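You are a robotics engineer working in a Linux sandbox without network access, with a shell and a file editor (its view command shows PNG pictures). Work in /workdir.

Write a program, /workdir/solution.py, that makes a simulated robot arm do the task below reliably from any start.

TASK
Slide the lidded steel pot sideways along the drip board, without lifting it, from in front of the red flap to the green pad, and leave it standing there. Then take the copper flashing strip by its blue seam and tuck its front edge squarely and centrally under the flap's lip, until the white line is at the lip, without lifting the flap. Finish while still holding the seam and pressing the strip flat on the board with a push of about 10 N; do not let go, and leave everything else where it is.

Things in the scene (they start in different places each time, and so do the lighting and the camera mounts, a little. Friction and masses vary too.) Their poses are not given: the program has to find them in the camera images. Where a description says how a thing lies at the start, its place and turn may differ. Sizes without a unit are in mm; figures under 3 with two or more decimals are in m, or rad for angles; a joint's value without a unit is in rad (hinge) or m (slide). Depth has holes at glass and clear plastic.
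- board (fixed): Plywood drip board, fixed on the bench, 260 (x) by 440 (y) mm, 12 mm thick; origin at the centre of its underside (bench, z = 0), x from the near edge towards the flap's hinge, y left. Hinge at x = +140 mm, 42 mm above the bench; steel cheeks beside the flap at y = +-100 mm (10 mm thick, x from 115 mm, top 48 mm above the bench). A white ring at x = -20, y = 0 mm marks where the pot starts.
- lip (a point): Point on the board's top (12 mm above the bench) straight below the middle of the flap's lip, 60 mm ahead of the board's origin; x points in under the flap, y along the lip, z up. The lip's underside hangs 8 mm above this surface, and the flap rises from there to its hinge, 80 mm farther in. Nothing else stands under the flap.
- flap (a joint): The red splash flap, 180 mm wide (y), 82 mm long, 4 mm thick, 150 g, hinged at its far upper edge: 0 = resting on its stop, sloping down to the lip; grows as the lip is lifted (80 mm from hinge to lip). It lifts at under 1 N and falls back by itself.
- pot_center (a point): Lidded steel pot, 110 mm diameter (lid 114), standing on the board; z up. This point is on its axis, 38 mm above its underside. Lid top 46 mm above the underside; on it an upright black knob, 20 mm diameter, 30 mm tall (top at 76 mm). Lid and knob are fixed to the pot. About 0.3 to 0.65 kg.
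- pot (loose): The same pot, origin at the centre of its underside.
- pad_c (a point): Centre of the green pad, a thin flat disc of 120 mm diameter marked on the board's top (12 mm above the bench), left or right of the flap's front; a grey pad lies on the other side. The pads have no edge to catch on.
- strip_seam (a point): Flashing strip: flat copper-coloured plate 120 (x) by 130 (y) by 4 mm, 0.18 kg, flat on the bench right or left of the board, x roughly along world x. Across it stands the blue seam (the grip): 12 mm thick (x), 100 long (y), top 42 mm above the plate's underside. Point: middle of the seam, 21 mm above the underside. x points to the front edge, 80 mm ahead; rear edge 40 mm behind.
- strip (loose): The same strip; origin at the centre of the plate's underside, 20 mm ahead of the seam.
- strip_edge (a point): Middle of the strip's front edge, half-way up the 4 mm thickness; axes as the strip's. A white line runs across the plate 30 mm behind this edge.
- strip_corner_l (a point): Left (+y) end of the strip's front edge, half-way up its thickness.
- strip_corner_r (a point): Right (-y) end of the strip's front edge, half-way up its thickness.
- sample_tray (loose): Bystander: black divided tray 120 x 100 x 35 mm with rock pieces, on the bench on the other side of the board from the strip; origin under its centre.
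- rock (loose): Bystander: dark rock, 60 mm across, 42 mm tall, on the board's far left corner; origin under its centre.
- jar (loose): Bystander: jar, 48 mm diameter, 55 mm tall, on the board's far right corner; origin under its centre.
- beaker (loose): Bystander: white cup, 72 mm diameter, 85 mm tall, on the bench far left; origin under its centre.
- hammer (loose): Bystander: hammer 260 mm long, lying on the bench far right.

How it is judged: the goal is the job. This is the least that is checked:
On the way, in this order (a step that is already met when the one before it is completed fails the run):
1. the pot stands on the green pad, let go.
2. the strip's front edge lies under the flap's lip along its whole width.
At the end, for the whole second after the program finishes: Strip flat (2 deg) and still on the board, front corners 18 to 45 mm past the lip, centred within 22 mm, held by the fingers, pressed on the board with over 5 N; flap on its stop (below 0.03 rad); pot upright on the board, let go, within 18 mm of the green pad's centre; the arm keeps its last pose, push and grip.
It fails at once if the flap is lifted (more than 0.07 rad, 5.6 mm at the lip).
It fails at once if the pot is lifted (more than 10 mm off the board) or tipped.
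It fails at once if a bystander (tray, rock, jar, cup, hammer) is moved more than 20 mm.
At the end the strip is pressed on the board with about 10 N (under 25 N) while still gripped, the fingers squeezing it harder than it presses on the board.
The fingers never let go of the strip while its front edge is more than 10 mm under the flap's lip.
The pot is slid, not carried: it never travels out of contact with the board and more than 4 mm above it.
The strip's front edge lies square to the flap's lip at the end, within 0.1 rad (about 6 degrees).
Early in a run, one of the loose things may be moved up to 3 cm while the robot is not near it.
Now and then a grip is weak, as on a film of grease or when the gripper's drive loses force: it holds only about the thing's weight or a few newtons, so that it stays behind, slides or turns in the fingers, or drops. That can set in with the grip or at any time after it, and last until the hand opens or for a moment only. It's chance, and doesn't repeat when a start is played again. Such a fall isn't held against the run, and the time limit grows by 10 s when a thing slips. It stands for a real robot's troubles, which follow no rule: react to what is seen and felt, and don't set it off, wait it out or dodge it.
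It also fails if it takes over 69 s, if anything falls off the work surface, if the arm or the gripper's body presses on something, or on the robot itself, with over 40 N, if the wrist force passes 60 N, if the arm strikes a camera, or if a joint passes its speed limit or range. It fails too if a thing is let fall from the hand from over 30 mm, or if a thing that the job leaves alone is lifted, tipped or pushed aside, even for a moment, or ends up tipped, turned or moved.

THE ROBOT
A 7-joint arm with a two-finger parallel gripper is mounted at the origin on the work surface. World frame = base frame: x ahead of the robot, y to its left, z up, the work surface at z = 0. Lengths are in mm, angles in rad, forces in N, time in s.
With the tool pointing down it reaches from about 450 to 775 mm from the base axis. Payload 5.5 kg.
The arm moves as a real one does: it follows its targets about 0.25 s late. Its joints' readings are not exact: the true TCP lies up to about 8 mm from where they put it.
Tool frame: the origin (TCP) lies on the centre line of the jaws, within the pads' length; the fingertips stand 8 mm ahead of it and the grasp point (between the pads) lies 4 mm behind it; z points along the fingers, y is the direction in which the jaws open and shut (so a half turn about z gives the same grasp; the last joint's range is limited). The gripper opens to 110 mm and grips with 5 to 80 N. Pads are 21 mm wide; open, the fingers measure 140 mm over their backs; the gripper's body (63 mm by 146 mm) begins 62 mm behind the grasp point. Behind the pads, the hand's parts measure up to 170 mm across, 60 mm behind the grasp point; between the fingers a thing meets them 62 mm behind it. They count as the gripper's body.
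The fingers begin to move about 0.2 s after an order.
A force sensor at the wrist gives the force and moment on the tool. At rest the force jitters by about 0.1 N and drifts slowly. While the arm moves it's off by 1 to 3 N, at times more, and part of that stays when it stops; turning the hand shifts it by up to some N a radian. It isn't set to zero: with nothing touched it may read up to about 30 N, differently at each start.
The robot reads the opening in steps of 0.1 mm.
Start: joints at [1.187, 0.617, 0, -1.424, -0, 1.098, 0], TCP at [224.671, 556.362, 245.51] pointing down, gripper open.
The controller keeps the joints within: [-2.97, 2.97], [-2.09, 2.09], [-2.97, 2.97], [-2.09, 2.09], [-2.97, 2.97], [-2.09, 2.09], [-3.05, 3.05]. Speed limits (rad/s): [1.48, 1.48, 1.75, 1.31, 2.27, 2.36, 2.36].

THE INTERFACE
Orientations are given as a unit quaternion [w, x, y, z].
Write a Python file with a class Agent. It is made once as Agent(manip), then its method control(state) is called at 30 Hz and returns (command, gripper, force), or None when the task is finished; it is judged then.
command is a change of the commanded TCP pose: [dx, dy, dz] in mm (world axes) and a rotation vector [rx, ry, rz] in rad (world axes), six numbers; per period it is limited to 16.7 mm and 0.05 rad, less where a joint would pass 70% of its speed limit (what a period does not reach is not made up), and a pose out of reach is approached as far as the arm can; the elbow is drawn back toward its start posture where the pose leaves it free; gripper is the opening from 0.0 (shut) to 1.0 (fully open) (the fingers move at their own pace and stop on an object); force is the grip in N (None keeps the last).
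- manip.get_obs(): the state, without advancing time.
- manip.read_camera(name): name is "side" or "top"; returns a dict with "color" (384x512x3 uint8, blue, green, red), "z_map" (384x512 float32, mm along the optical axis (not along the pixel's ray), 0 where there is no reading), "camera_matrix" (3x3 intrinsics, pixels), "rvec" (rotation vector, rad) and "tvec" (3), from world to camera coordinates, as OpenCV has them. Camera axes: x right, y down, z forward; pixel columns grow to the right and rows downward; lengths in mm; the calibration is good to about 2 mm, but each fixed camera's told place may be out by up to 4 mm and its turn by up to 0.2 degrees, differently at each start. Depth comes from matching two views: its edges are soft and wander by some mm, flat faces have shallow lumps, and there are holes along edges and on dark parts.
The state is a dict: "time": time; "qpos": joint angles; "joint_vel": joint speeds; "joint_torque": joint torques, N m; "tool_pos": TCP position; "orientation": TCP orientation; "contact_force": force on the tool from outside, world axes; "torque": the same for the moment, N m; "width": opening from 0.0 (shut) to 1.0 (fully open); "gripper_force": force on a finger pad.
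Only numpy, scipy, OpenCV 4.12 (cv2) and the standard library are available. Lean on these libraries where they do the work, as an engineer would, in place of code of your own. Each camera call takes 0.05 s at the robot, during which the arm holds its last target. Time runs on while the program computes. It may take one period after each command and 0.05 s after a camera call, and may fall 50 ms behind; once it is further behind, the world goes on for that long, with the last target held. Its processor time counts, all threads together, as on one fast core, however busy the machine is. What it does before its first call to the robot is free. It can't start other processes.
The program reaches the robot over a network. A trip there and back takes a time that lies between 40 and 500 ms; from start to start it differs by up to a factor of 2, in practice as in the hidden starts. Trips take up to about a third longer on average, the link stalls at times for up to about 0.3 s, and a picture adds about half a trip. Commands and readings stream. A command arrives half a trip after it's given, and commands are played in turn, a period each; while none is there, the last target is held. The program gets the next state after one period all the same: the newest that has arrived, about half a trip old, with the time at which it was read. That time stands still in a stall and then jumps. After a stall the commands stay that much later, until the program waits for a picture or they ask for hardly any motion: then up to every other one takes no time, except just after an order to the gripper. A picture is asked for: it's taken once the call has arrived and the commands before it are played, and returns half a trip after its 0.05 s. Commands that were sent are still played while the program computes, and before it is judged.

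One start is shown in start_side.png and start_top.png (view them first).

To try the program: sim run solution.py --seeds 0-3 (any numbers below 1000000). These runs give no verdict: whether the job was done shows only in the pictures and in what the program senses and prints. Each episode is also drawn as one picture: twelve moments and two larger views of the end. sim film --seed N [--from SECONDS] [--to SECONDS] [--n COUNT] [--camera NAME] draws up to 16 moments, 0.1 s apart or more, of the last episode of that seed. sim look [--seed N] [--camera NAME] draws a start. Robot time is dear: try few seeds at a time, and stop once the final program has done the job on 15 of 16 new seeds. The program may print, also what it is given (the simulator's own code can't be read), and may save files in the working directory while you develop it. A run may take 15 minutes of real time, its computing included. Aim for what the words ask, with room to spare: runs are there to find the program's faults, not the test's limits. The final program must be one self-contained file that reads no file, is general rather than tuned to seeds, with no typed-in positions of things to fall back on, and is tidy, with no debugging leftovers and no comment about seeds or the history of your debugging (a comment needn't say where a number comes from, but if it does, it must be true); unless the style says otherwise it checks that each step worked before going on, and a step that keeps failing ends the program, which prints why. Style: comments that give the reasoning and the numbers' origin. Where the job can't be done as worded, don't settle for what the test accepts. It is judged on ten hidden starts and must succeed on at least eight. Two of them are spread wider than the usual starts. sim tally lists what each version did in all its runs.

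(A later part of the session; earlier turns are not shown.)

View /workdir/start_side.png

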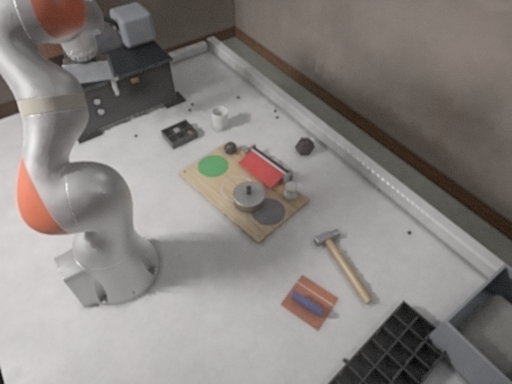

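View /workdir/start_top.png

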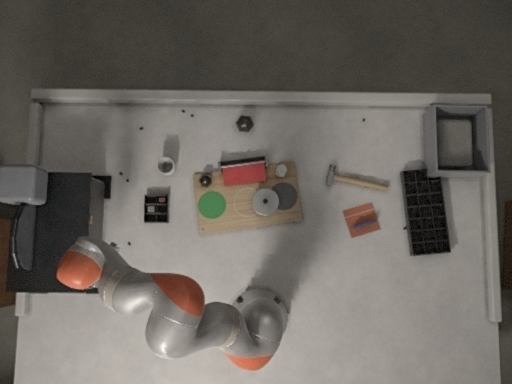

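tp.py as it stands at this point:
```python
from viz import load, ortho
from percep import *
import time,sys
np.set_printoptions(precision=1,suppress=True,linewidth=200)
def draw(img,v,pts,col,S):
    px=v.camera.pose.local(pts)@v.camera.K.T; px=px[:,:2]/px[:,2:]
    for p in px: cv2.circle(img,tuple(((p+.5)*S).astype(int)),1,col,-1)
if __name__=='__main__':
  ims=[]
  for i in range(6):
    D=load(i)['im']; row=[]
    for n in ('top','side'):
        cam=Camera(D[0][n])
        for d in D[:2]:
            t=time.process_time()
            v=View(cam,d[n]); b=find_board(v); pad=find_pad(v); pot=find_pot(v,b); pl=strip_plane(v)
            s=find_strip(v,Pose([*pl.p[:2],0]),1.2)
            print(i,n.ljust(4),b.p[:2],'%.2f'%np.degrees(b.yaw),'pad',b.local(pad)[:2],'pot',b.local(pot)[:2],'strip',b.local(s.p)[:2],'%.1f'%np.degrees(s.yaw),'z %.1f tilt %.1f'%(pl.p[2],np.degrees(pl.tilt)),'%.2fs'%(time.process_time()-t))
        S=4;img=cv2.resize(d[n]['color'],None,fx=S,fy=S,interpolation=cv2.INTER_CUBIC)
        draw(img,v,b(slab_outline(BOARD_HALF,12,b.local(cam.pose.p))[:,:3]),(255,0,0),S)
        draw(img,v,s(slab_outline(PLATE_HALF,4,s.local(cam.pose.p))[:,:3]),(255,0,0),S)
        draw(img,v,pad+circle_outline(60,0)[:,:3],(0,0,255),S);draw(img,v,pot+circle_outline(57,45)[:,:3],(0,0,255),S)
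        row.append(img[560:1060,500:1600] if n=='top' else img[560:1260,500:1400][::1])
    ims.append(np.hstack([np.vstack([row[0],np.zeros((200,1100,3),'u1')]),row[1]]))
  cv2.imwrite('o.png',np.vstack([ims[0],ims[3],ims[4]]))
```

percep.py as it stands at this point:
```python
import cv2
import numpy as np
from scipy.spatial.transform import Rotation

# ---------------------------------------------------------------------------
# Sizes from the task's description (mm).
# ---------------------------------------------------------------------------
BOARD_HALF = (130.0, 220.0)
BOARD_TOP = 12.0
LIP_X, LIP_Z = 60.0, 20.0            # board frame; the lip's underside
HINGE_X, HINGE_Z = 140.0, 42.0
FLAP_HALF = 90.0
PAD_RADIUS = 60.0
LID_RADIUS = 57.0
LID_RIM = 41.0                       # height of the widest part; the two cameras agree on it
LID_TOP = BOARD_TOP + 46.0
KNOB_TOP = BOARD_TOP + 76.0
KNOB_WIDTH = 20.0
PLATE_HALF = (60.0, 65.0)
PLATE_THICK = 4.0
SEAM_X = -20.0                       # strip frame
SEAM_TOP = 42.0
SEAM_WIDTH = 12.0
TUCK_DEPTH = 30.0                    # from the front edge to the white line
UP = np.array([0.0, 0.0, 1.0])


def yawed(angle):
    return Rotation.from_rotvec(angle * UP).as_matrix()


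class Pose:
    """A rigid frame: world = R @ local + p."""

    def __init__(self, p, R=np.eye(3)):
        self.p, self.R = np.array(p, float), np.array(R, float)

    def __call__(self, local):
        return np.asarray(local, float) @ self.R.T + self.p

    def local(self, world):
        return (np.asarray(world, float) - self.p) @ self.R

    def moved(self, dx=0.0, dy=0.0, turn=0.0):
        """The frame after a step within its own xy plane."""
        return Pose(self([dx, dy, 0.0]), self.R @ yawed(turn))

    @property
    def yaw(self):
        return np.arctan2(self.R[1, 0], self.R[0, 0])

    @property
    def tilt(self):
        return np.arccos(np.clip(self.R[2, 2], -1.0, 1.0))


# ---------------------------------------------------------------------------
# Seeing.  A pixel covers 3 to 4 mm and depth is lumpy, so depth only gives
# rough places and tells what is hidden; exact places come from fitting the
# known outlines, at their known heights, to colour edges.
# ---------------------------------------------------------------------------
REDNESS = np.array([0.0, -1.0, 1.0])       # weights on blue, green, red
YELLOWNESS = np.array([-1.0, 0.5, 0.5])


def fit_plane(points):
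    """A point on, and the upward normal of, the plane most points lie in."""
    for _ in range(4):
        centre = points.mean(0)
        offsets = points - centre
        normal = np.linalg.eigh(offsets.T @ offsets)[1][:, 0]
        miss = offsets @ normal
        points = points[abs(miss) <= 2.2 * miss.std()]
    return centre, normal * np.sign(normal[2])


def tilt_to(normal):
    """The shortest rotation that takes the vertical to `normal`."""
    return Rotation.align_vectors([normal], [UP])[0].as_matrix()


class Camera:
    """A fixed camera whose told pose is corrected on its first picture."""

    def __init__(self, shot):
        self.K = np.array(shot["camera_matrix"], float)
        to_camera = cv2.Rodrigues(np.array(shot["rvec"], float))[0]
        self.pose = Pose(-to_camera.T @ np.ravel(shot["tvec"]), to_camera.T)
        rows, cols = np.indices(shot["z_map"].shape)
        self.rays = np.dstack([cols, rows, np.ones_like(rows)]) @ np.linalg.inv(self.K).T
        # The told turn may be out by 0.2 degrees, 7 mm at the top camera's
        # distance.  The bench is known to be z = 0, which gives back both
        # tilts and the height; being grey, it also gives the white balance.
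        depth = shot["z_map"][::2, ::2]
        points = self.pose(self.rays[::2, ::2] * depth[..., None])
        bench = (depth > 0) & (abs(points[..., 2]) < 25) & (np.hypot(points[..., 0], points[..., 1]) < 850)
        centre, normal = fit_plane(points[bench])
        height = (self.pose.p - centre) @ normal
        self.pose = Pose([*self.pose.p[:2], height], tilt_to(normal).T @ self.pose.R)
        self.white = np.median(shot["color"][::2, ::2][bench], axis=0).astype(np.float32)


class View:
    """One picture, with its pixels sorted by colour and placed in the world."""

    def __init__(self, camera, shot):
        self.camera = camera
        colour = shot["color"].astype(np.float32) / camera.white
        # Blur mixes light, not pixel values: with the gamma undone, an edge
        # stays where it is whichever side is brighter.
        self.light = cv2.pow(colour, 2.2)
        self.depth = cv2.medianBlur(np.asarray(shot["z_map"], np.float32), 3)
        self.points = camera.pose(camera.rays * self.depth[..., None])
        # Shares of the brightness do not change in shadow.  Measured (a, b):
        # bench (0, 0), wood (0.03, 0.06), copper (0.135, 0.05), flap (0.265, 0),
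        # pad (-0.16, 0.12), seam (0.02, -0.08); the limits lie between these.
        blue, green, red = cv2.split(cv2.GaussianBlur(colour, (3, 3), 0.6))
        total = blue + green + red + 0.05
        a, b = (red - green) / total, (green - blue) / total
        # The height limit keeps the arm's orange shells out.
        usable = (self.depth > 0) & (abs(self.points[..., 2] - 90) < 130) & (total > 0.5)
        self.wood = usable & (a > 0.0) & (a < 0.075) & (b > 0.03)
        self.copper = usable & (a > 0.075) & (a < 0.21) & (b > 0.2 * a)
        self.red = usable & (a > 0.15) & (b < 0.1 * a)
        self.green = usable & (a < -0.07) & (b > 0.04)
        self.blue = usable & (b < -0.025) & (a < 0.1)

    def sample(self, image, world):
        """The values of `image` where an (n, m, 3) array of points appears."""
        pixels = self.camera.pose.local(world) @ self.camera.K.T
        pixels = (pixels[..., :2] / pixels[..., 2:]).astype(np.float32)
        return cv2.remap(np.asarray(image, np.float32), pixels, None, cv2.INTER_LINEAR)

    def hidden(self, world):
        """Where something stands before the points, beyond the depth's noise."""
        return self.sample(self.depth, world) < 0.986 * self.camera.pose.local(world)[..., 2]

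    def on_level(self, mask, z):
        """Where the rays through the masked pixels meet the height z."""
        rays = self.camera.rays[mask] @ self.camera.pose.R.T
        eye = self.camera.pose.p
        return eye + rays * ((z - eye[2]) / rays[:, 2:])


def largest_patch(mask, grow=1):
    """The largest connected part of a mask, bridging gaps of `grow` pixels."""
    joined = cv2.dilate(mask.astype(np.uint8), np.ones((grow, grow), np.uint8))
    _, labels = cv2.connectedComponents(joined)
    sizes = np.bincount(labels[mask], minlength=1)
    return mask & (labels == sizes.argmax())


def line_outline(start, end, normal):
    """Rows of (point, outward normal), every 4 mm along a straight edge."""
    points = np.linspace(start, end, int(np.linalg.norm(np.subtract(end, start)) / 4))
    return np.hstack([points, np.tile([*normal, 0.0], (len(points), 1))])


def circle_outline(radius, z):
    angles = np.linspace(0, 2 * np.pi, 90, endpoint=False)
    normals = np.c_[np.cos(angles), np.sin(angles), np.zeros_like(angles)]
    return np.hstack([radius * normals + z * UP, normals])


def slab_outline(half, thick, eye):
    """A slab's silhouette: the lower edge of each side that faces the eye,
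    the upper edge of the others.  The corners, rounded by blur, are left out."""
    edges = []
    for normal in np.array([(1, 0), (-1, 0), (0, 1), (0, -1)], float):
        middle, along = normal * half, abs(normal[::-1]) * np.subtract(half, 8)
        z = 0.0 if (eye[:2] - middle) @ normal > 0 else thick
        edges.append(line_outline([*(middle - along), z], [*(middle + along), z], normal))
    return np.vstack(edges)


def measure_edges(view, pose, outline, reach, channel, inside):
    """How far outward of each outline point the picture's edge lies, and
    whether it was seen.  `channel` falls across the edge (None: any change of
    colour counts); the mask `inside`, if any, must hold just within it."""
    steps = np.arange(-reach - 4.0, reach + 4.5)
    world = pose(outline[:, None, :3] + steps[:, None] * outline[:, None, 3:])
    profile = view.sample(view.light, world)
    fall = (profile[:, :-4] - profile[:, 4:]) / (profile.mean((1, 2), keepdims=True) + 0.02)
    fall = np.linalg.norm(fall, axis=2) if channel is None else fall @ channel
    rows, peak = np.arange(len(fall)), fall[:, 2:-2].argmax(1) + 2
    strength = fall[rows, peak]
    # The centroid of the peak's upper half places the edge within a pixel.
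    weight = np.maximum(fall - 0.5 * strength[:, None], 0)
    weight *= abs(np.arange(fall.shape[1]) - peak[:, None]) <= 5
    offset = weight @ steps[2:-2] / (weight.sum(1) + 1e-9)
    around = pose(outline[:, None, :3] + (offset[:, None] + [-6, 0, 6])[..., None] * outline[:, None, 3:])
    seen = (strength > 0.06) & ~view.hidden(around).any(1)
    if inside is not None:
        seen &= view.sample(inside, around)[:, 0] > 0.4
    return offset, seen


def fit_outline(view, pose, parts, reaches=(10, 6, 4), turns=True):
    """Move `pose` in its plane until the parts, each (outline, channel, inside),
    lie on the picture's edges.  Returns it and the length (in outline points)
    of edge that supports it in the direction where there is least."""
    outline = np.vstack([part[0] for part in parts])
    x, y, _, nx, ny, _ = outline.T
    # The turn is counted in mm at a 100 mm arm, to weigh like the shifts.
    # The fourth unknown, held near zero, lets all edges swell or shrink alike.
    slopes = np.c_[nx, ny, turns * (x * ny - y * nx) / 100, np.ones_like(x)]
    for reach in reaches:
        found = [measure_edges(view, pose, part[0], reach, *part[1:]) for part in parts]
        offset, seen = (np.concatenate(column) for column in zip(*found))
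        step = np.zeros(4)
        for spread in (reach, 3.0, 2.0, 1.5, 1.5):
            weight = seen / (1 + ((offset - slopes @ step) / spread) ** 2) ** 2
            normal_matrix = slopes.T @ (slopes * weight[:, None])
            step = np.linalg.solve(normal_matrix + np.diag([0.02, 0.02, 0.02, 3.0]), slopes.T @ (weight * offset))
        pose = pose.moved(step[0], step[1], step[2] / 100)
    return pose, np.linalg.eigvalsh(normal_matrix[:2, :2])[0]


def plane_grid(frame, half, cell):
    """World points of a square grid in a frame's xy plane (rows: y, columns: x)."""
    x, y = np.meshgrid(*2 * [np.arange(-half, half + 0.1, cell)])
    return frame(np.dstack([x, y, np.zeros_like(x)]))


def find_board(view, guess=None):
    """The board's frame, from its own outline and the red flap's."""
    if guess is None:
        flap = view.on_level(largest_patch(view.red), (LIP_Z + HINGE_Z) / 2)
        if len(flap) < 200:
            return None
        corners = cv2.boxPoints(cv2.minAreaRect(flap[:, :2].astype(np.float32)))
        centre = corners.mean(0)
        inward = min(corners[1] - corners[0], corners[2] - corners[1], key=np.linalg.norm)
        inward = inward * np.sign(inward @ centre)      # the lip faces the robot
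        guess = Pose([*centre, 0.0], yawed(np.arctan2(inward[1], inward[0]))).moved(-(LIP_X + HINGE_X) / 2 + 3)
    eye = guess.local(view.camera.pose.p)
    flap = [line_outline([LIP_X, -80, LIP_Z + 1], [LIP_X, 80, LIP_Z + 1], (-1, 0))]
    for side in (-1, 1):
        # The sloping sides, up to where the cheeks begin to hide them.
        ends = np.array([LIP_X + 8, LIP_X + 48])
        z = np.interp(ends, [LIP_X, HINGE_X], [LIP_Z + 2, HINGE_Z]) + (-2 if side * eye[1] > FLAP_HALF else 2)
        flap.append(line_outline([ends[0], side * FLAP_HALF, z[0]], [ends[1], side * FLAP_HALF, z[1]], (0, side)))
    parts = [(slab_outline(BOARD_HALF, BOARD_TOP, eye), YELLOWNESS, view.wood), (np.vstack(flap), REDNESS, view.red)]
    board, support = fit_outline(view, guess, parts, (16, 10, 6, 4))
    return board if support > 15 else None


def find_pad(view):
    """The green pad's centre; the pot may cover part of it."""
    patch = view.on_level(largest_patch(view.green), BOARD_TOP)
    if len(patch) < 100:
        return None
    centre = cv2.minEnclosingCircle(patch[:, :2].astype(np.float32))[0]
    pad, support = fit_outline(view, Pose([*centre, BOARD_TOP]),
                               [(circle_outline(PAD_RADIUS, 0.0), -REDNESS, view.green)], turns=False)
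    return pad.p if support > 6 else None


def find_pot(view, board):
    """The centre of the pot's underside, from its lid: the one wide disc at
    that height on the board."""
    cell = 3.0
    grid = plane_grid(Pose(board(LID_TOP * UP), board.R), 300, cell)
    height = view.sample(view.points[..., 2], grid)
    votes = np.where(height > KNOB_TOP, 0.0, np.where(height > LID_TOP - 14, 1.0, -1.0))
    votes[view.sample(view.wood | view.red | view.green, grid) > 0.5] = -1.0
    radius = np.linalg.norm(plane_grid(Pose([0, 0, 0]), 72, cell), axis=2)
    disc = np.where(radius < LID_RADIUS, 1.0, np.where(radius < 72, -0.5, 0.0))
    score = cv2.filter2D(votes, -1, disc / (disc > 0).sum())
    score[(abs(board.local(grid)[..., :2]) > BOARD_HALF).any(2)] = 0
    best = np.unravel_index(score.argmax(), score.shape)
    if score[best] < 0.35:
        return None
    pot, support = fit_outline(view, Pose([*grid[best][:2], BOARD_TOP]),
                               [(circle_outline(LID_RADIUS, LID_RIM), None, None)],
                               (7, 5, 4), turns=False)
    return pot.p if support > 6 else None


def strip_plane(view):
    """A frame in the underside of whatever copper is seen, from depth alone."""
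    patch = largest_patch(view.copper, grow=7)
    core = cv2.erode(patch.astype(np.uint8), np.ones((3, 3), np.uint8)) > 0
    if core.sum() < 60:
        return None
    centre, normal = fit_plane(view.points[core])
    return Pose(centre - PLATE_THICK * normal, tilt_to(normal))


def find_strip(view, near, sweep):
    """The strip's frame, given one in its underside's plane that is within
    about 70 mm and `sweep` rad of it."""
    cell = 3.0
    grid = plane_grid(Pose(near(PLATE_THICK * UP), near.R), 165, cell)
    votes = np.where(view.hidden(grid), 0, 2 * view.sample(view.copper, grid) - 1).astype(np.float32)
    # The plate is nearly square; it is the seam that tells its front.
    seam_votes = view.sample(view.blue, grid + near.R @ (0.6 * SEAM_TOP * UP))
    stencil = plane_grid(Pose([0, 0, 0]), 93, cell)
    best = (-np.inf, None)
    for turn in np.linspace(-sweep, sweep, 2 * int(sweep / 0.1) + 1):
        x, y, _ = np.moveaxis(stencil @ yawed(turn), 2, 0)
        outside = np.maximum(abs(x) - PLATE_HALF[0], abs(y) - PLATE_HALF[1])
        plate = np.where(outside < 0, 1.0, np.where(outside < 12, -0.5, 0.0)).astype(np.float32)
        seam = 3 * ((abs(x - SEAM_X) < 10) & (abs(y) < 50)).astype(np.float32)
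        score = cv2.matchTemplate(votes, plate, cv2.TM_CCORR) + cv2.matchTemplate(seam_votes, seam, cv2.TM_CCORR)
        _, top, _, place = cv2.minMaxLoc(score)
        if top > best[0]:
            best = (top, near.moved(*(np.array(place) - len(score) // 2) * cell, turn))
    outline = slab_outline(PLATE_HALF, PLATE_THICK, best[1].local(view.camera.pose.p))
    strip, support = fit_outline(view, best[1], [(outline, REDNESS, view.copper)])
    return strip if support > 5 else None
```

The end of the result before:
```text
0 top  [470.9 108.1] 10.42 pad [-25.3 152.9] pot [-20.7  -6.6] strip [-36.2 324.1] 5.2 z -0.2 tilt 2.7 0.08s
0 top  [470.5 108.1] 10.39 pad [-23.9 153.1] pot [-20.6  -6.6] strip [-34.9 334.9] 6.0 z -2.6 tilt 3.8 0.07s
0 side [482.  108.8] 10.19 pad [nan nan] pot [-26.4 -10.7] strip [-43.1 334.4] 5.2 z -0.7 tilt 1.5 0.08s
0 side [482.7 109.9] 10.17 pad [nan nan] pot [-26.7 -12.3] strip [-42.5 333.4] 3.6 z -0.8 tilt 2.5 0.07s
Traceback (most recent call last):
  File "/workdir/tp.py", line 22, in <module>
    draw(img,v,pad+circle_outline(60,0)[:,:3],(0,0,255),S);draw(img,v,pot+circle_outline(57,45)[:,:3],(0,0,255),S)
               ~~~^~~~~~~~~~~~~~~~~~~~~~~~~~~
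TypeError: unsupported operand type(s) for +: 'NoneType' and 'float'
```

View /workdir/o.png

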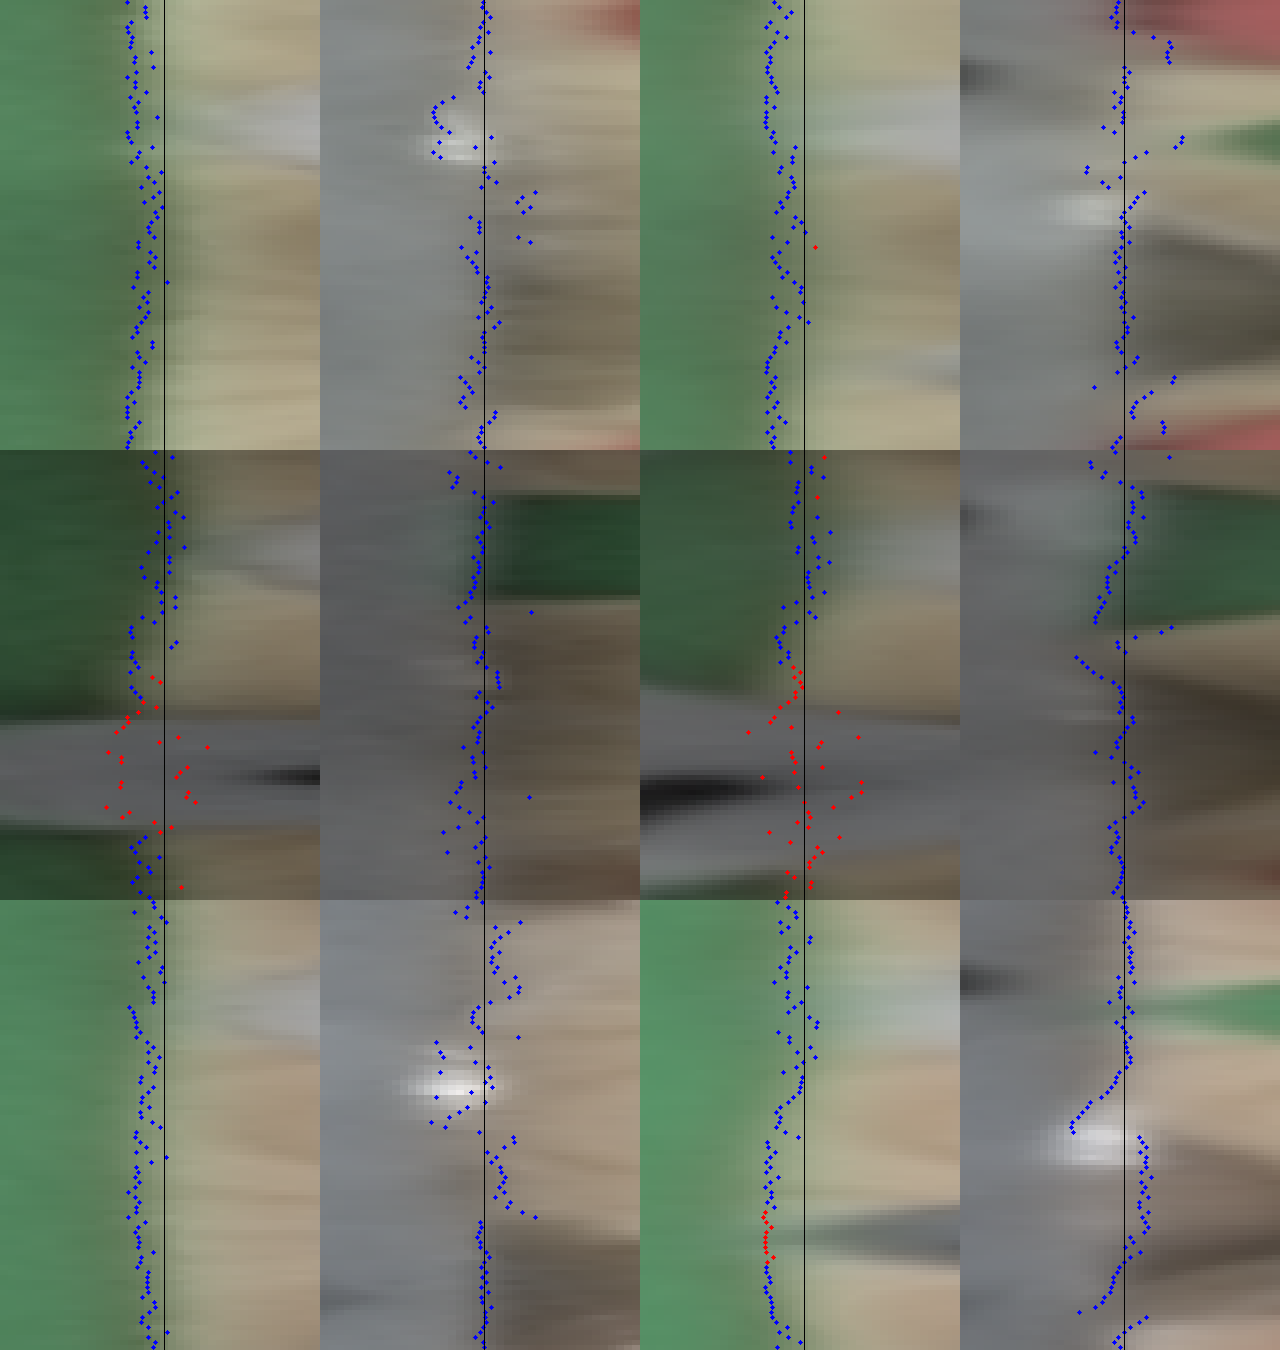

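```bash
cd /workdir; sed -i 's/cv2.pow(colour, 2.2)/colour/; s/strength > 0.06/strength > 0.04/' percep.py; OMP_NUM_THREADS=1 python3 tp.py; cat > t3.py <<'E'
from tp import *
np.set_printoptions(precision=2)
D=load(2)['im']
for n in ('top','side'):
    cam=Camera(D[0][n]); v=View(cam,D[0][n]); b=find_board(v); pad=find_pad(v); s=find_strip(v,Pose([*strip_plane(v).p[:2],0]),1.2)
    for c,o in ((Pose(pad),circle_outline(60,0)),(s,slab_outline(PLATE_HALF,4,s.local(cam.pose.p))),(b,slab_outline(BOARD_HALF,12,b.local(cam.pose.p)))):
        steps=np.arange(-14,15.,2)
        pr=np.median(v.sample(v.light,c(o[:,None,:3]+steps[:,None]*o[:,None,3:])),0)
        print(n);print(pr.mean(1));print(pr@REDNESS);print(pr@YELLOWNESS)
E
python3 t3.py
```

```text
0 top  [468.9 105.2] 10.25 pad [-23.3 155.4] pot [-18.5  -4.4] strip [-39.4 333.9] 5.8 z -0.2 tilt 2.7 0.08s
0 top  [469.8 105.3] 10.02 pad [-24.9 155.5] pot [-19.7  -4.3] strip [-41.3 334.2] 5.9 z -2.6 tilt 3.8 0.09s
0 side [478.7 102.8] 10.10 pad [-25.9 152.6] pot [-22.5  -5.9] strip [-42.2 330.8] 5.6 z -0.7 tilt 1.5 0.08s
0 side [478.8 103.1] 10.20 pad [-25.5 152. ] pot [-22.3  -6.5] strip [-41.5 330.2] 5.0 z -0.8 tilt 2.5 0.08s
1 top  [466.   64.3] -10.99 pad [ -17.6 -154. ] pot [-46.5 -23. ] strip [ -27.5 -352.4] -27.0 z -4.4 tilt 3.3 0.08s
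1 top  [466.6  64.6] -11.10 pad [ -17.8 -154.3] pot [-46.8 -23.8] strip [ -27.3 -353.1] -26.9 z -5.1 tilt 2.1 0.08s
1 side [465.8  62.6] -11.00 pad [ -14.8 -153.2] pot [-43.9 -22.3] strip [ -24.4 -351.6] -27.2 z 0.3 tilt 1.0 0.07s
1 side [466.9  63.3] -11.02 pad [ -16. -154.] pot [-44.5 -23.7] strip [ -25.2 -352.5] -27.0 z -0.2 tilt 1.6 0.08s
2 top  [514.8  70. ] 2.00 pad [-29.2 153.6] pot [-49.3 -42.7] strip [-141.3 -489.5] 12.3 z -1.7 tilt 2.1 0.08s
2 top  [514.3  70.4] 1.06 pad [-31.3 152.8] pot [-47.9 -44. ] strip [-133.2 -492. ] 12.3 z -3.0 tilt 2.6 0.08s
2 side [519.3  69.8] 1.88 pad [-28.7 152.3] pot [-45.1 -40.6] strip [-140.8 -490.5] 12.4 z -0.5 tilt 1.7 0.08s
2 side [518.5  69. ] 1.87 pad [-28.3 152.7] pot [-44.7 -39.9] strip [-139.8 -489.6] 12.5 z -0.5 tilt 1.2 0.08s
3 top  [521.5 -86.4] -8.97 pad [-18.9 154.4] pot [-30.9  68.9] strip [ -21.7 -315.4] -8.7 z -5.3 tilt 3.9 0.08s
3 top  [520.7 -86.4] -9.18 pad [-18.1 153.9] pot [-30.3  69.2] strip [ -19.7 -315.3] -8.6 z -2.9 tilt 3.1 0.08s
3 side [524.5 -82.5] -9.24 pad [-18.3 151.1] pot [-30.7  68.8] strip [ -18.2 -315.6] -8.1 z -0.1 tilt 0.6 0.08s
3 side [524.3 -82.5] -9.31 pad [-16.3 151.3] pot [-30.3  68.8] strip [ -17.5 -315.7] -8.1 z -0.4 tilt 0.6 0.08s
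4 top  [452.1 118.5] -4.82 pad [-29.2 154.5] pot [-43.   -4.7] strip [ -23.1 -421.2] 24.8 z -2.2 tilt 4.1 0.07s
4 top  [452.6 118.5] -4.98 pad [-30.1 154.3] pot [-43.6  -5. ] strip [ -22.6 -421.8] 24.9 z -3.4 tilt 1.1 0.07s
4 side [458.  121.1] -5.04 pad [-30.9 153.7] pot [-41.9  -7.9] strip [ -19.5 -424.5] 24.9 z 0.0 tilt 0.7 0.07s
4 side [457.4 120.8] -4.95 pad [-29.9 153.6] pot [-41.5  -7.7] strip [ -19.6 -424.2] 24.9 z -0.3 tilt 0.1 0.07s
5 top  [464.7  96.4] -9.81 pad [ -27.4 -150. ] pot [-30.8  28.5] strip [ -27.2 -497.5] -8.2 z -1.2 tilt 1.2 0.07s
5 top  [464.4  97.1] -10.09 pad [ -26.1 -151.1] pot [-30.3  27.5] strip [ -23.9 -498.5] -8.0 z -2.5 tilt 2.3 0.07s
5 side [470.6 100.2] -9.60 pad [ -26.8 -152.2] pot [-30.4  25.6] strip [ -26.1 -500.4] -7.7 z -0.4 tilt 0.9 0.08s
5 side [470.9 101.1] -9.49 pad [ -27.6 -153.6] pot [-30.8  24.7] strip [ -27.4 -501.2] -7.6 z -0.2 tilt 0.1 0.11s
top
[0.59 0.59 0.59 0.59 0.6  0.61 0.64 0.68 0.72 0.75 0.77 0.77 0.77 0.77 0.78]
[-0.29 -0.27 -0.25 -0.22 -0.19 -0.15 -0.12 -0.08 -0.05 -0.02  0.01  0.03  0.05  0.06  0.07]
[0.09 0.1  0.1  0.11 0.11 0.12 0.13 0.13 0.13 0.14 0.15 0.16 0.16 0.16 0.16]
top
[0.59 0.59 0.58 0.58 0.58 0.61 0.68 0.78 0.88 0.95 0.99 1.01 1.01 1.02 1.02]
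[0.23 0.23 0.21 0.2  0.19 0.16 0.14 0.11 0.08 0.06 0.05 0.03 0.02 0.01 0.  ]
[0.2  0.19 0.18 0.17 0.16 0.13 0.12 0.09 0.07 0.05 0.04 0.02 0.01 0.01 0.01]
top
[0.71 0.72 0.73 0.73 0.73 0.73 0.74 0.75 0.78 0.77 0.8  0.83 0.87 0.89 0.9 ]
[0.08 0.08 0.08 0.07 0.07 0.06 0.06 0.05 0.04 0.03 0.04 0.05 0.04 0.03 0.02]
[0.16 0.15 0.14 0.13 0.12 0.11 0.1  0.09 0.08 0.07 0.06 0.06 0.03 0.02 0.01]
side
[0.61 0.61 0.62 0.63 0.65 0.67 0.7  0.72 0.74 0.76 0.78 0.79 0.79 0.79 0.79]
[-0.28 -0.26 -0.24 -0.21 -0.19 -0.16 -0.13 -0.1  -0.07 -0.04 -0.02  0.01  0.03  0.05  0.06]
[0.1  0.1  0.11 0.11 0.11 0.12 0.12 0.13 0.14 0.14 0.14 0.15 0.15 0.16 0.16]
side
[0.6  0.59 0.59 0.58 0.57 0.6  0.67 0.78 0.88 0.94 0.98 0.99 0.99 0.99 0.99]
[0.25 0.24 0.24 0.22 0.2  0.17 0.14 0.11 0.08 0.06 0.04 0.02 0.01 0.   0.  ]
[0.21 0.21 0.2  0.19 0.17 0.14 0.12 0.09 0.06 0.04 0.03 0.02 0.01 0.   0.  ]
side
[0.71 0.72 0.73 0.71 0.68 0.66 0.67 0.7  0.75 0.79 0.82 0.84 0.86 0.88 0.89]
[0.06 0.07 0.07 0.08 0.07 0.08 0.07 0.06 0.05 0.03 0.02 0.01 0.   0.   0.  ]
[0.14 0.13 0.13 0.12 0.11 0.1  0.09 0.07 0.06 0.04 0.03 0.02 0.01 0.01 0.  ]
```

```bash
cd /workdir; python3 - <<'E'
s=open('percep.py').read()
s=s.replace('''        colour = shot["color"].astype(np.float32) / camera.white
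        # Blur mixes light, not pixel values: with the gamma undone, an edge
        # stays where it is whichever side is brighter.
        self.light = colour
''','''        self.colour = shot["color"].astype(np.float32) / camera.white
''').replace("cv2.GaussianBlur(colour","cv2.GaussianBlur(self.colour").replace("view.light","view.colour")
a=s.index("def measure_edges");b=s.index("def fit_outline")
s=s[:a]+'''def measure_edges(view, pose, outline, reach, channel, inside):
    """How far outward of each outline point the picture's edge lies, and
    whether it was seen.  `channel` is a hue that falls across the edge and
    `inside` a mask that holds just within it; either may be None."""
    # Hue is smeared over several pixels but ignores shadows, so it serves for
    # the wide searches; brightness is sharp and settles the last few mm.
    by_hue = channel is not None and reach > 5
    span = 6 if by_hue else 2
    steps = np.arange(-reach - span - 2.0, reach + span + 2.5)
    world = pose(outline[:, None, :3] + steps[:, None] * outline[:, None, 3:])
    profile = view.sample(view.colour, world)
    fall = (profile[:, :-2 * span] - profile[:, 2 * span:]) / (profile.mean((1, 2), keepdims=True) + 0.02)
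    fall = fall @ channel if by_hue else np.linalg.norm(fall, axis=2)
    rows, peak = np.arange(len(fall)), fall[:, 2:-2].argmax(1) + 2
    strength = fall[rows, peak]
    # The centroid of the peak's upper half places the edge within a pixel.
    weight = np.maximum(fall - 0.5 * strength[:, None], 0)
    weight *= abs(np.arange(fall.shape[1]) - peak[:, None]) <= span + 2
    offset = weight @ steps[span:-span] / (weight.sum(1) + 1e-9)
    around = pose(outline[:, None, :3] + (offset[:, None] + [-8, 0, 6])[..., None] * outline[:, None, 3:])
    seen = (strength > 0.05) & ~view.hidden(around).any(1)
    if inside is not None:
        seen &= view.sample(inside, around)[:, 0] > 0.4
    return offset, seen


'''+s[b:]
s=s.replace("reaches=(10, 6, 4)","reaches=(10, 6, 4, 3)").replace("(16, 10, 6, 4)","(16, 8, 4, 3)")
open('percep.py','w').write(s)
E
OMP_NUM_THREADS=1 python3 tp.py
```

View /workdir/o.png

```text
0 top  [471.  110.4] 10.59 pad [-25.4 150.2] pot [-21.6  -8.9] strip [-40.7 329.3] 5.9 z -0.2 tilt 2.7 0.07s
0 top  [470.9 110.4] 10.50 pad [-25.6 150.1] pot [-21.9  -8.7] strip [-41.1 329.1] 5.9 z -2.6 tilt 3.8 0.07s
0 side [475.9  99.5] 10.22 pad [-21.7 155.1] pot [-19.3  -3.1] strip [-38.8 332.9] 5.8 z -0.7 tilt 1.5 0.07s
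0 side [475.6  99.4] 10.30 pad [-21.2 155.3] pot [-18.8  -3.3] strip [-38.1 332.9] 5.7 z -0.8 tilt 2.5 0.07s
1 top  [462.9  61.6] -10.74 pad [ -14.4 -150.6] pot [-44.  -19.6] strip [ -26.2 -349.7] -26.9 z -4.4 tilt 3.3 0.07s
1 top  [464.6  61.6] -9.98 pad [ -18.1 -150.4] pot [-45.8 -19.5] strip [ -32.5 -349.7] -26.8 z -5.1 tilt 2.1 0.07s
1 side [464.3  60.6] -10.86 pad [ -13.2 -150.4] pot [-43.  -20.1] strip [ -24.2 -349.5] -27.0 z 0.3 tilt 1.0 0.07s
1 side [463.5  62.4] -11.08 pad [ -11.5 -152.3] pot [-41.3 -22.3] strip [ -21.7 -351.2] -27.2 z -0.2 tilt 1.6 0.08s
2 top  [510.5  69.5] 1.94 pad [-23.4 154.7] pot [-44.9 -42.4] strip [-136.7 -489.7] 12.1 z -1.7 tilt 2.1 0.07s
2 top  [510.4  69.6] 1.90 pad [-23.4 154.5] pot [-44.7 -42.6] strip [-136.4 -489.9] 12.1 z -3.0 tilt 2.6 0.07s
2 side [516.3  68.1] 1.91 pad [-23.7 154.8] pot [-42.5 -39.1] strip [-137.2 -489. ] 12.1 z -0.5 tilt 1.7 0.07s
2 side [516.3  68.2] 1.99 pad [-23.5 154.8] pot [-42.7 -39.2] strip [-137.9 -488.9] 12.2 z -0.5 tilt 1.2 0.07s
3 top  [521.4 -84.4] -9.78 pad [-19.7 153.3] pot [-31.4  66.4] strip [ -16.6 -317.6] -8.6 z -5.3 tilt 3.9 0.07s
3 top  [521.3 -84.3] -9.76 pad [-19.6 153.1] pot [-31.3  66.7] strip [ -16.7 -317.7] -8.6 z -2.9 tilt 3.1 0.07s
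3 side [526.4 -84.2] -9.11 pad [-19.3 156.7] pot [-32.6  70.5] strip [ -20.3 -314.4] -8.6 z -0.1 tilt 0.6 0.07s
3 side [524.2 -83.9] -8.18 pad [-14.3 156.8] pot [-28.9  70.8] strip [ -23.2 -314. ] -8.5 z -0.4 tilt 0.6 0.07s
4 top  [449.  122.2] -5.15 pad [-25.9 150.4] pot [-39.7  -8.5] strip [ -17.1 -425.5] 25.0 z -2.2 tilt 4.1 0.07s
4 top  [450.  119.5] -6.21 pad [-30.  152.5] pot [-40.8  -6.6] strip [ -10.6 -423.2] 24.9 z -3.4 tilt 1.1 0.07s
4 side [456.3 118.9] -4.83 pad [-27.5 156.1] pot [-40.5  -5.5] strip [ -19.7 -422.6] 25.0 z 0.0 tilt 0.7 0.07s
4 side [457.3 118.4] -4.39 pad [-27.1 156.5] pot [-41.7  -4.8] strip [ -24.  -422.1] 24.9 z -0.3 tilt 0.1 0.07s
5 top  [466.3  95.6] -9.59 pad [ -28.4 -150. ] pot [-32.4  29.2] strip [ -30.5 -496.8] -8.1 z -1.2 tilt 1.2 0.08s
5 top  [466.6  96.1] -9.74 pad [ -28.5 -150.6] pot [-32.5  28.4] strip [ -29.4 -497.6] -8.4 z -2.5 tilt 2.3 0.08s
5 side [471.5  97.4] -8.61 pad [ -30.2 -149.1] pot [-31.4  28.7] strip [ -35.6 -497.4] -8.2 z -0.4 tilt 0.9 0.08s
5 side [472.2  97.5] -8.72 pad [ -30.4 -149.6] pot [-32.3  28.7] strip [ -35.2 -497.7] -8.2 z -0.2 tilt 0.1 0.07s
```

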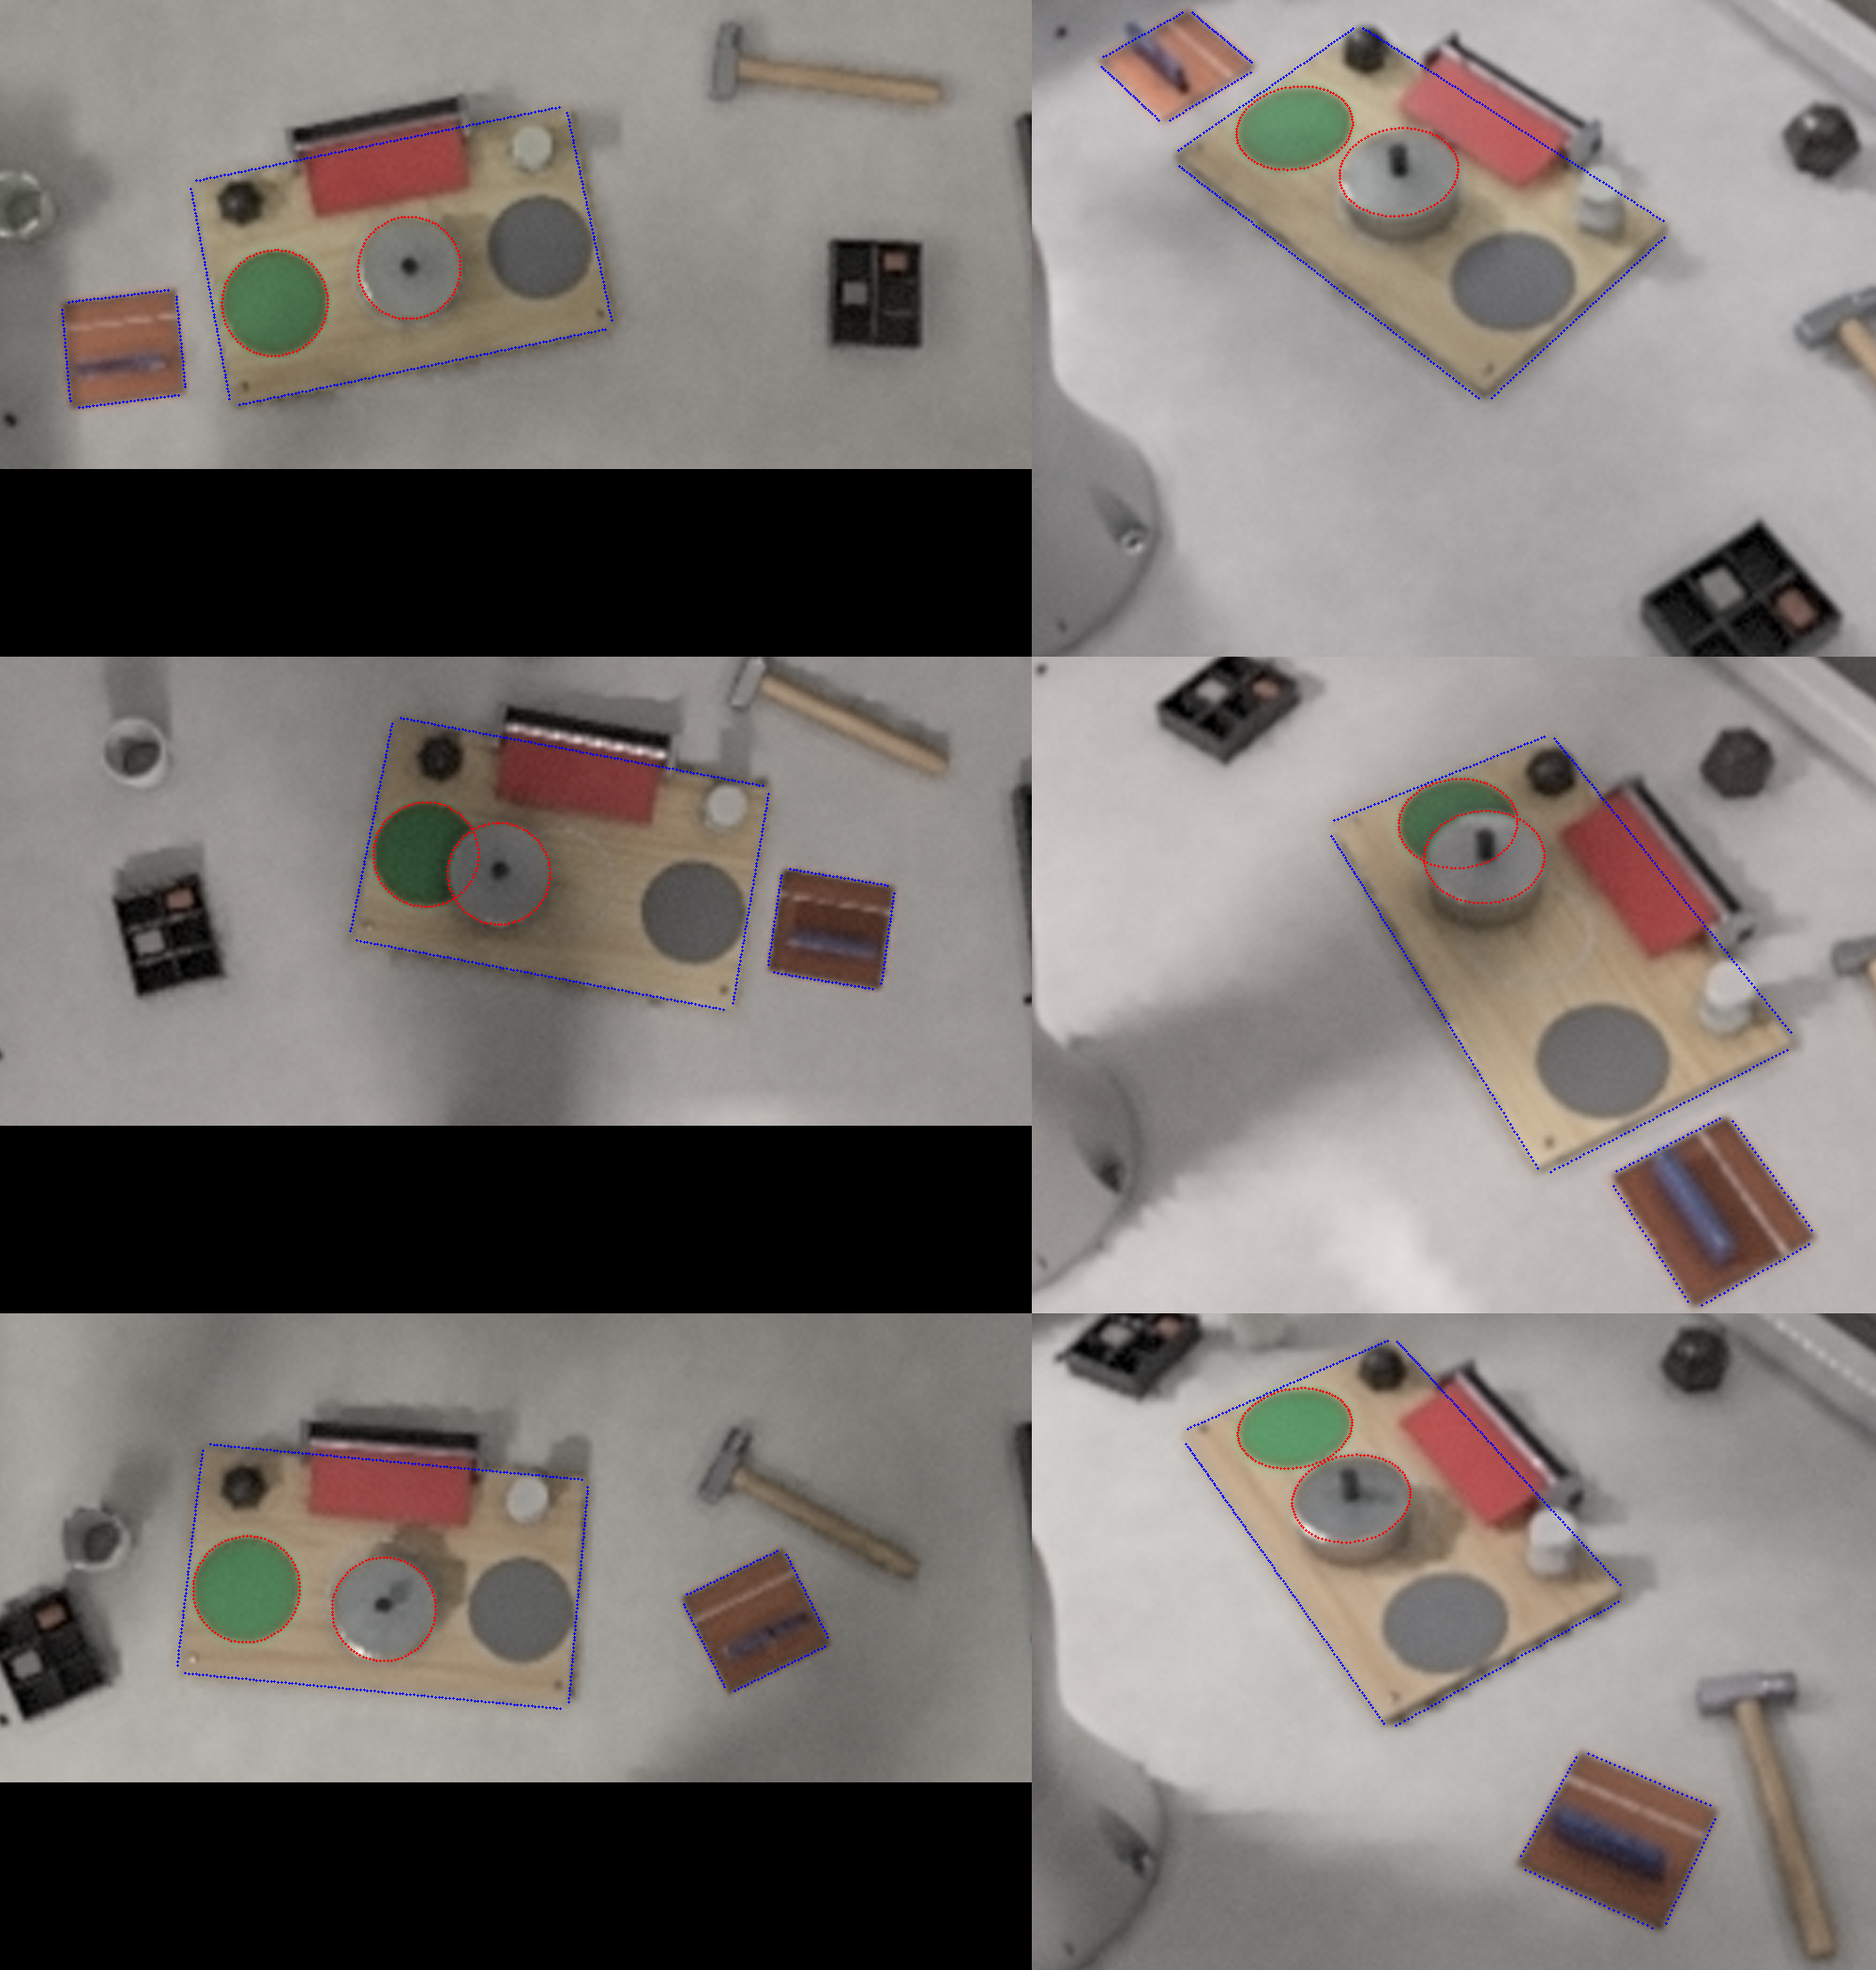

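```bash
cd /workdir; sed -i 's/(16, 8, 4, 3)/(16, 8, 6)/' percep.py; OMP_NUM_THREADS=1 python3 tp.py | cut -c1-110
cat > exp_tail.py <<'E'
import pickle,os
def hand_of(st):
    T=Rotation.from_quat(np.roll(st['orientation'],-1)).as_matrix()
    return Pose(st['tool_pos'],np.c_[T[:,1],T[:,0],-T[:,2]])
class Agent:
    def __init__(s,m):
        s.m=m; s.g=None; s.log=[]; s.ims=[]; s.open=1.0; s.F=None; s.tag=''
    def control(s,st):
        s.st=st
        if s.g is None: s.T=hand_of(st); s.g=s.run()
        try: c=next(s.g)
        except StopIteration:
            os.makedirs('logs',exist_ok=True)
            pickle.dump((s.log,s.ims),open('logs/exp%d.pkl'%len(os.listdir('logs')),'wb')); return None
        s.log.append((s.tag,st,s.T.p.copy()))
        return c,s.open,s.F
    def step(s,P):
        c=np.r_[P.p-s.T.p,Rotation.from_matrix(P.R@s.T.R.T).as_rotvec()]; s.T=P; yield c
    def wait(s,t):
        for _ in range(int(t*30)): yield np.zeros(6)
    def move(s,p,R=None,v=250,arc=False):
        A=s.T; R=A.R if R is None else R; rv=Rotation.from_matrix(R@A.R.T).as_rotvec(); p=np.array(p,float)
        n=int(30*max(1.5*np.linalg.norm(p-A.p)/v,1.5*np.linalg.norm(rv)/1.1,.3))
        cy=lambda q:np.array([np.hypot(*q[:2]),np.arctan2(q[1],q[0]),q[2]])
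        for k in range(1,n+1):
            u=k/n;u=u*u*(3-2*u); q=A.p+u*(p-A.p)
            if arc: r,a,z=cy(A.p)+u*(cy(p)-cy(A.p)); q=[r*np.cos(a),r*np.sin(a),z]
            yield from s.step(Pose(q,Rotation.from_rotvec(u*rv).as_matrix()@A.R))
    def snap(s,tag):
        d={c:s.m.read_camera(c) for c in ('top','side')}; s.ims.append((tag,d,s.m.get_obs())); return d
    def touch(s,v,thr=3,maxd=25):
        f0=s.st['contact_force'][2]; z0=s.T.p[2]
        while s.st['contact_force'][2]-f0<thr and z0-s.T.p[2]<maxd: yield from s.step(Pose(s.T.p-UP*v/30,s.T.R))
        yield from s.wait(1.2)
    def run(s):
        d=s.snap('start'); v=View(Camera(d['side']),d['side']); vt=View(Camera(d['top']),d['top'])
        b=find_board(v); off=(find_board(vt).p-b.p)/2; pad=find_pad(v)+off; pot=find_pot(v,b)+off; b.p+=off
        sp=find_strip(v,Pose([*strip_plane(v).p[:2],0]),1.2); sp.p+=off
        print(b.p,pad,pot,sp.p)
        s.open=.5; s.tag='travel'
        yield from s.move([*pot[:2],150],yawed(b.yaw+np.pi/2),350,True); yield from s.wait(1); s.snap('hover')
        s.tag='down'; yield from s.move([*pot[:2],77],v=120); yield from s.wait(.7)
        s.tag='lid'; yield from s.touch(4); 
        s.tag='steps'
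        for k in range(3): yield from s.move(s.T.p+.5*UP); yield from s.wait(.7)
        yield from s.move(s.T.p+5*UP); yield from s.wait(.5)
        s.tag='grip'; s.open=0; s.F=20; yield from s.wait(1.5); s.snap('potgrip')
        s.tag='slide'; yield from s.move(s.T.p+pad-pot,v=100); yield from s.wait(.8); s.snap('potend')
        s.tag='rel'; s.open=.45; yield from s.wait(.8); yield from s.move(s.T.p+80*UP,v=200);yield from s.wait(.4); s.snap('potrel')
        seam=sp([SEAM_X,0,0]); flip=np.pi*(seam[1]>0)
        s.tag='travel'; yield from s.move([*seam[:2],150],yawed(sp.yaw+flip),350,True); yield from s.wait(.6); s.snap('hover2')
        s.tag='down'; yield from s.move([*seam[:2],22],v=150); yield from s.wait(.7)
        s.tag='plate'; yield from s.touch(4)
        z=s.st['tool_pos'][2]; yield from s.move([*seam[:2],z+1]); yield from s.wait(.5)
        s.tag='grip2'; s.open=0; s.F=60; yield from s.wait(1.5); s.snap('stripgrip')
        s.tag='lift'; yield from s.move(s.T.p+120*UP,v=200); yield from s.wait(.6); s.snap('lifted')
        g=b([-35,0,0]); s.tag='carry'
        yield from s.move([*g[:2],s.T.p[2]],yawed(b.yaw+flip),300,True); yield from s.move([*g[:2],z+1+12+5],v=150); yield from s.wait(.7); s.snap('above')
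        s.tag='board'; yield from s.touch(3,4,12); s.snap('staged')
        s.tag='insert'; yield from s.move(s.T.p+b.R@[45,0,0],v=40); yield from s.wait(.7); s.snap('in')
        s.tag='press'
        for k in range(3): yield from s.move(s.T.p-.3*UP); yield from s.wait(1)
        yield from s.wait(2)
E
cat percep.py exp_tail.py > exp.py; sim run exp.py --seeds 0
cat > pl.py <<'E'
import pickle,sys,numpy as np
np.set_printoptions(precision=2,suppress=True,linewidth=200)
log,ims=pickle.load(open(sys.argv[1],'rb'))
f0=log[0][1]['contact_force'];t0=log[0][1]['torque']
for k,(tag,st,T) in enumerate(log):
    if k%(12 if tag in('travel','down','carry') else 5)==0: print(tag,'%.2f'%st['time'],'Tz %.2f'%T[2],st['tool_pos']-T,st['contact_force']-f0,st['torque']-t0,'w %.1f g %.1f'%(st['width']*110,st['gripper_force']), st['qpos'][[2,3,6]] if tag in('travel','down','carry') else '')
E
python3 pl.py logs/exp0.pkl
```

```text
0 top  [470.1 106.8] 10.31 pad [-24.6 153.4] pot [-20.   -5.6] strip [-40.8 332.4] 5.9 z -0.2 tilt 2.7 0.10s
0 top  [470.  106.8] 10.20 pad [-24.9 153.3] pot [-20.3  -5.4] strip [-41.3 332.3] 5.9 z -2.6 tilt 3.8 0.10s
0 side [478.1 102.2] 10.21 pad [-24.3 152.9] pot [-21.9  -5.3] strip [-41.4 330.6] 5.8 z -0.7 tilt 1.5 0.07s
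0 side [478.3 102.3] 10.20 pad [-24.6 152.8] pot [-21.9  -5.8] strip [-41.8 330.4] 5.7 z -0.8 tilt 2.5 0.07s
1 top  [464.7  64.4] -11.19 pad [ -14.5 -153.8] pot [-45.2 -23.1] strip [ -24.7 -353.1] -26.9 z -4.4 tilt 3.3 
1 top  [465.   64.5] -11.15 pad [ -15.  -153.6] pot [-45.3 -23.4] strip [ -25.3 -353.2] -26.8 z -5.1 tilt 2.1 
1 side [466.2  62.9] -11.04 pad [ -14.1 -153.1] pot [-44.2 -22.7] strip [ -24.5 -352.1] -27.0 z 0.3 tilt 1.0 0
1 side [466.3  63.1] -11.09 pad [ -14.1 -153.6] pot [-43.9 -23.8] strip [ -24.3 -352.4] -27.2 z -0.2 tilt 1.6 
2 top  [514.7  70.6] 1.90 pad [-27.8 153.7] pot [-49.2 -43.4] strip [-140.7 -490.7] 12.1 z -1.7 tilt 2.1 0.09s
2 top  [514.8  70.7] 1.87 pad [-27.9 153.5] pot [-49.1 -43.7] strip [-140.6 -490.9] 12.1 z -3.0 tilt 2.6 0.07s
2 side [518.8  69.3] 1.95 pad [-26.2 153.6] pot [-44.1 -39.9] strip [-140.1 -490.1] 12.1 z -0.5 tilt 1.7 0.06s
2 side [519.1  69.5] 1.92 pad [-26.5 153.5] pot [-45.6 -40.6] strip [-140.1 -490.3] 12.2 z -0.5 tilt 1.2 0.07s
3 top  [520.3 -86.3] -9.34 pad [-17.8 155.5] pot [-30.2  68.7] strip [ -18.3 -315.4] -8.6 z -5.3 tilt 3.9 0.08
3 top  [520.2 -86.3] -9.36 pad [-17.8 155.4] pot [-30.1  69. ] strip [ -18.2 -315.4] -8.6 z -2.9 tilt 3.1 0.10
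3 side [524.3 -82.5] -9.28 pad [-17.4 155.3] pot [-30.5  69. ] strip [ -17.  -315.8] -8.6 z -0.1 tilt 0.6 0.09
3 side [524.4 -82.4] -9.25 pad [-17.1 155. ] pot [-30.2  68.7] strip [ -17.2 -315.9] -8.5 z -0.4 tilt 0.6 0.08
4 top  [452.  119.5] -5.04 pad [-28.8 152.9] pot [-42.9  -6. ] strip [ -21.2 -423.1] 25.0 z -2.2 tilt 4.1 0.11
4 top  [451.8 119.5] -5.13 pad [-28.9 152.9] pot [-42.7  -6. ] strip [ -20.3 -423.1] 24.9 z -3.4 tilt 1.1 0.10
4 side [457.5 120.9] -4.88 pad [-28.7 153.9] pot [-41.5  -7.7] strip [ -20.4 -424.7] 25.0 z 0.0 tilt 0.7 0.10s
4 side [457.5 120.9] -4.88 pad [-28.5 153.8] pot [-41.7  -7.7] strip [ -20.4 -424.8] 24.9 z -0.3 tilt 0.1 0.11
5 top  [464.1  96.8] -9.90 pad [ -25.2 -150.9] pot [-30.2  28.2] strip [ -25.5 -497.8] -8.1 z -1.2 tilt 1.2 0.
5 top  [464.1  96.8] -9.89 pad [ -25.5 -150.9] pot [-30.  28.] strip [ -25.5 -497.9] -8.4 z -2.5 tilt 2.3 0.10
5 side [469.7  99.6] -9.36 pad [ -26.1 -151.4] pot [-29.6  26.5] strip [ -26.9 -499.8] -8.2 z -0.4 tilt 0.9 0.
5 side [470.1 100. ] -9.39 pad [ -26.1 -152. ] pot [-29.8  26.4] strip [ -26.9 -500.1] -8.2 z -0.2 tilt 0.1 0.
seed 0: stopped at 8.60 s: the force at the wrist passed 60 N (8.6 s, 0.11 s of it while the program computed)
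  peaks (forces smoothed over 0.04 s; joint_speed as a share of its limit): {'wrist_N': 60.85, 'joint_speed': 0.33}
  printed:
    [466.0147758   63.80431105   0.        ] [422.7654453  -83.95264933  12.        ] [418.17430918  49.36398094  12.        ] [ 374.48708037 -277.28718637    0.        ]
seed 0 drawn, picture: /workdir/pics/film_7_0.png
1 run
Traceback (most recent call last):
  File "/workdir/pl.py", line 3, in <module>
    log,ims=pickle.load(open(sys.argv[1],'rb'))
                        ~~~~^^^^^^^^^^^^^^^^^^
FileNotFoundError: [Errno 2] No such file or directory: 'logs/exp0.pkl'
```

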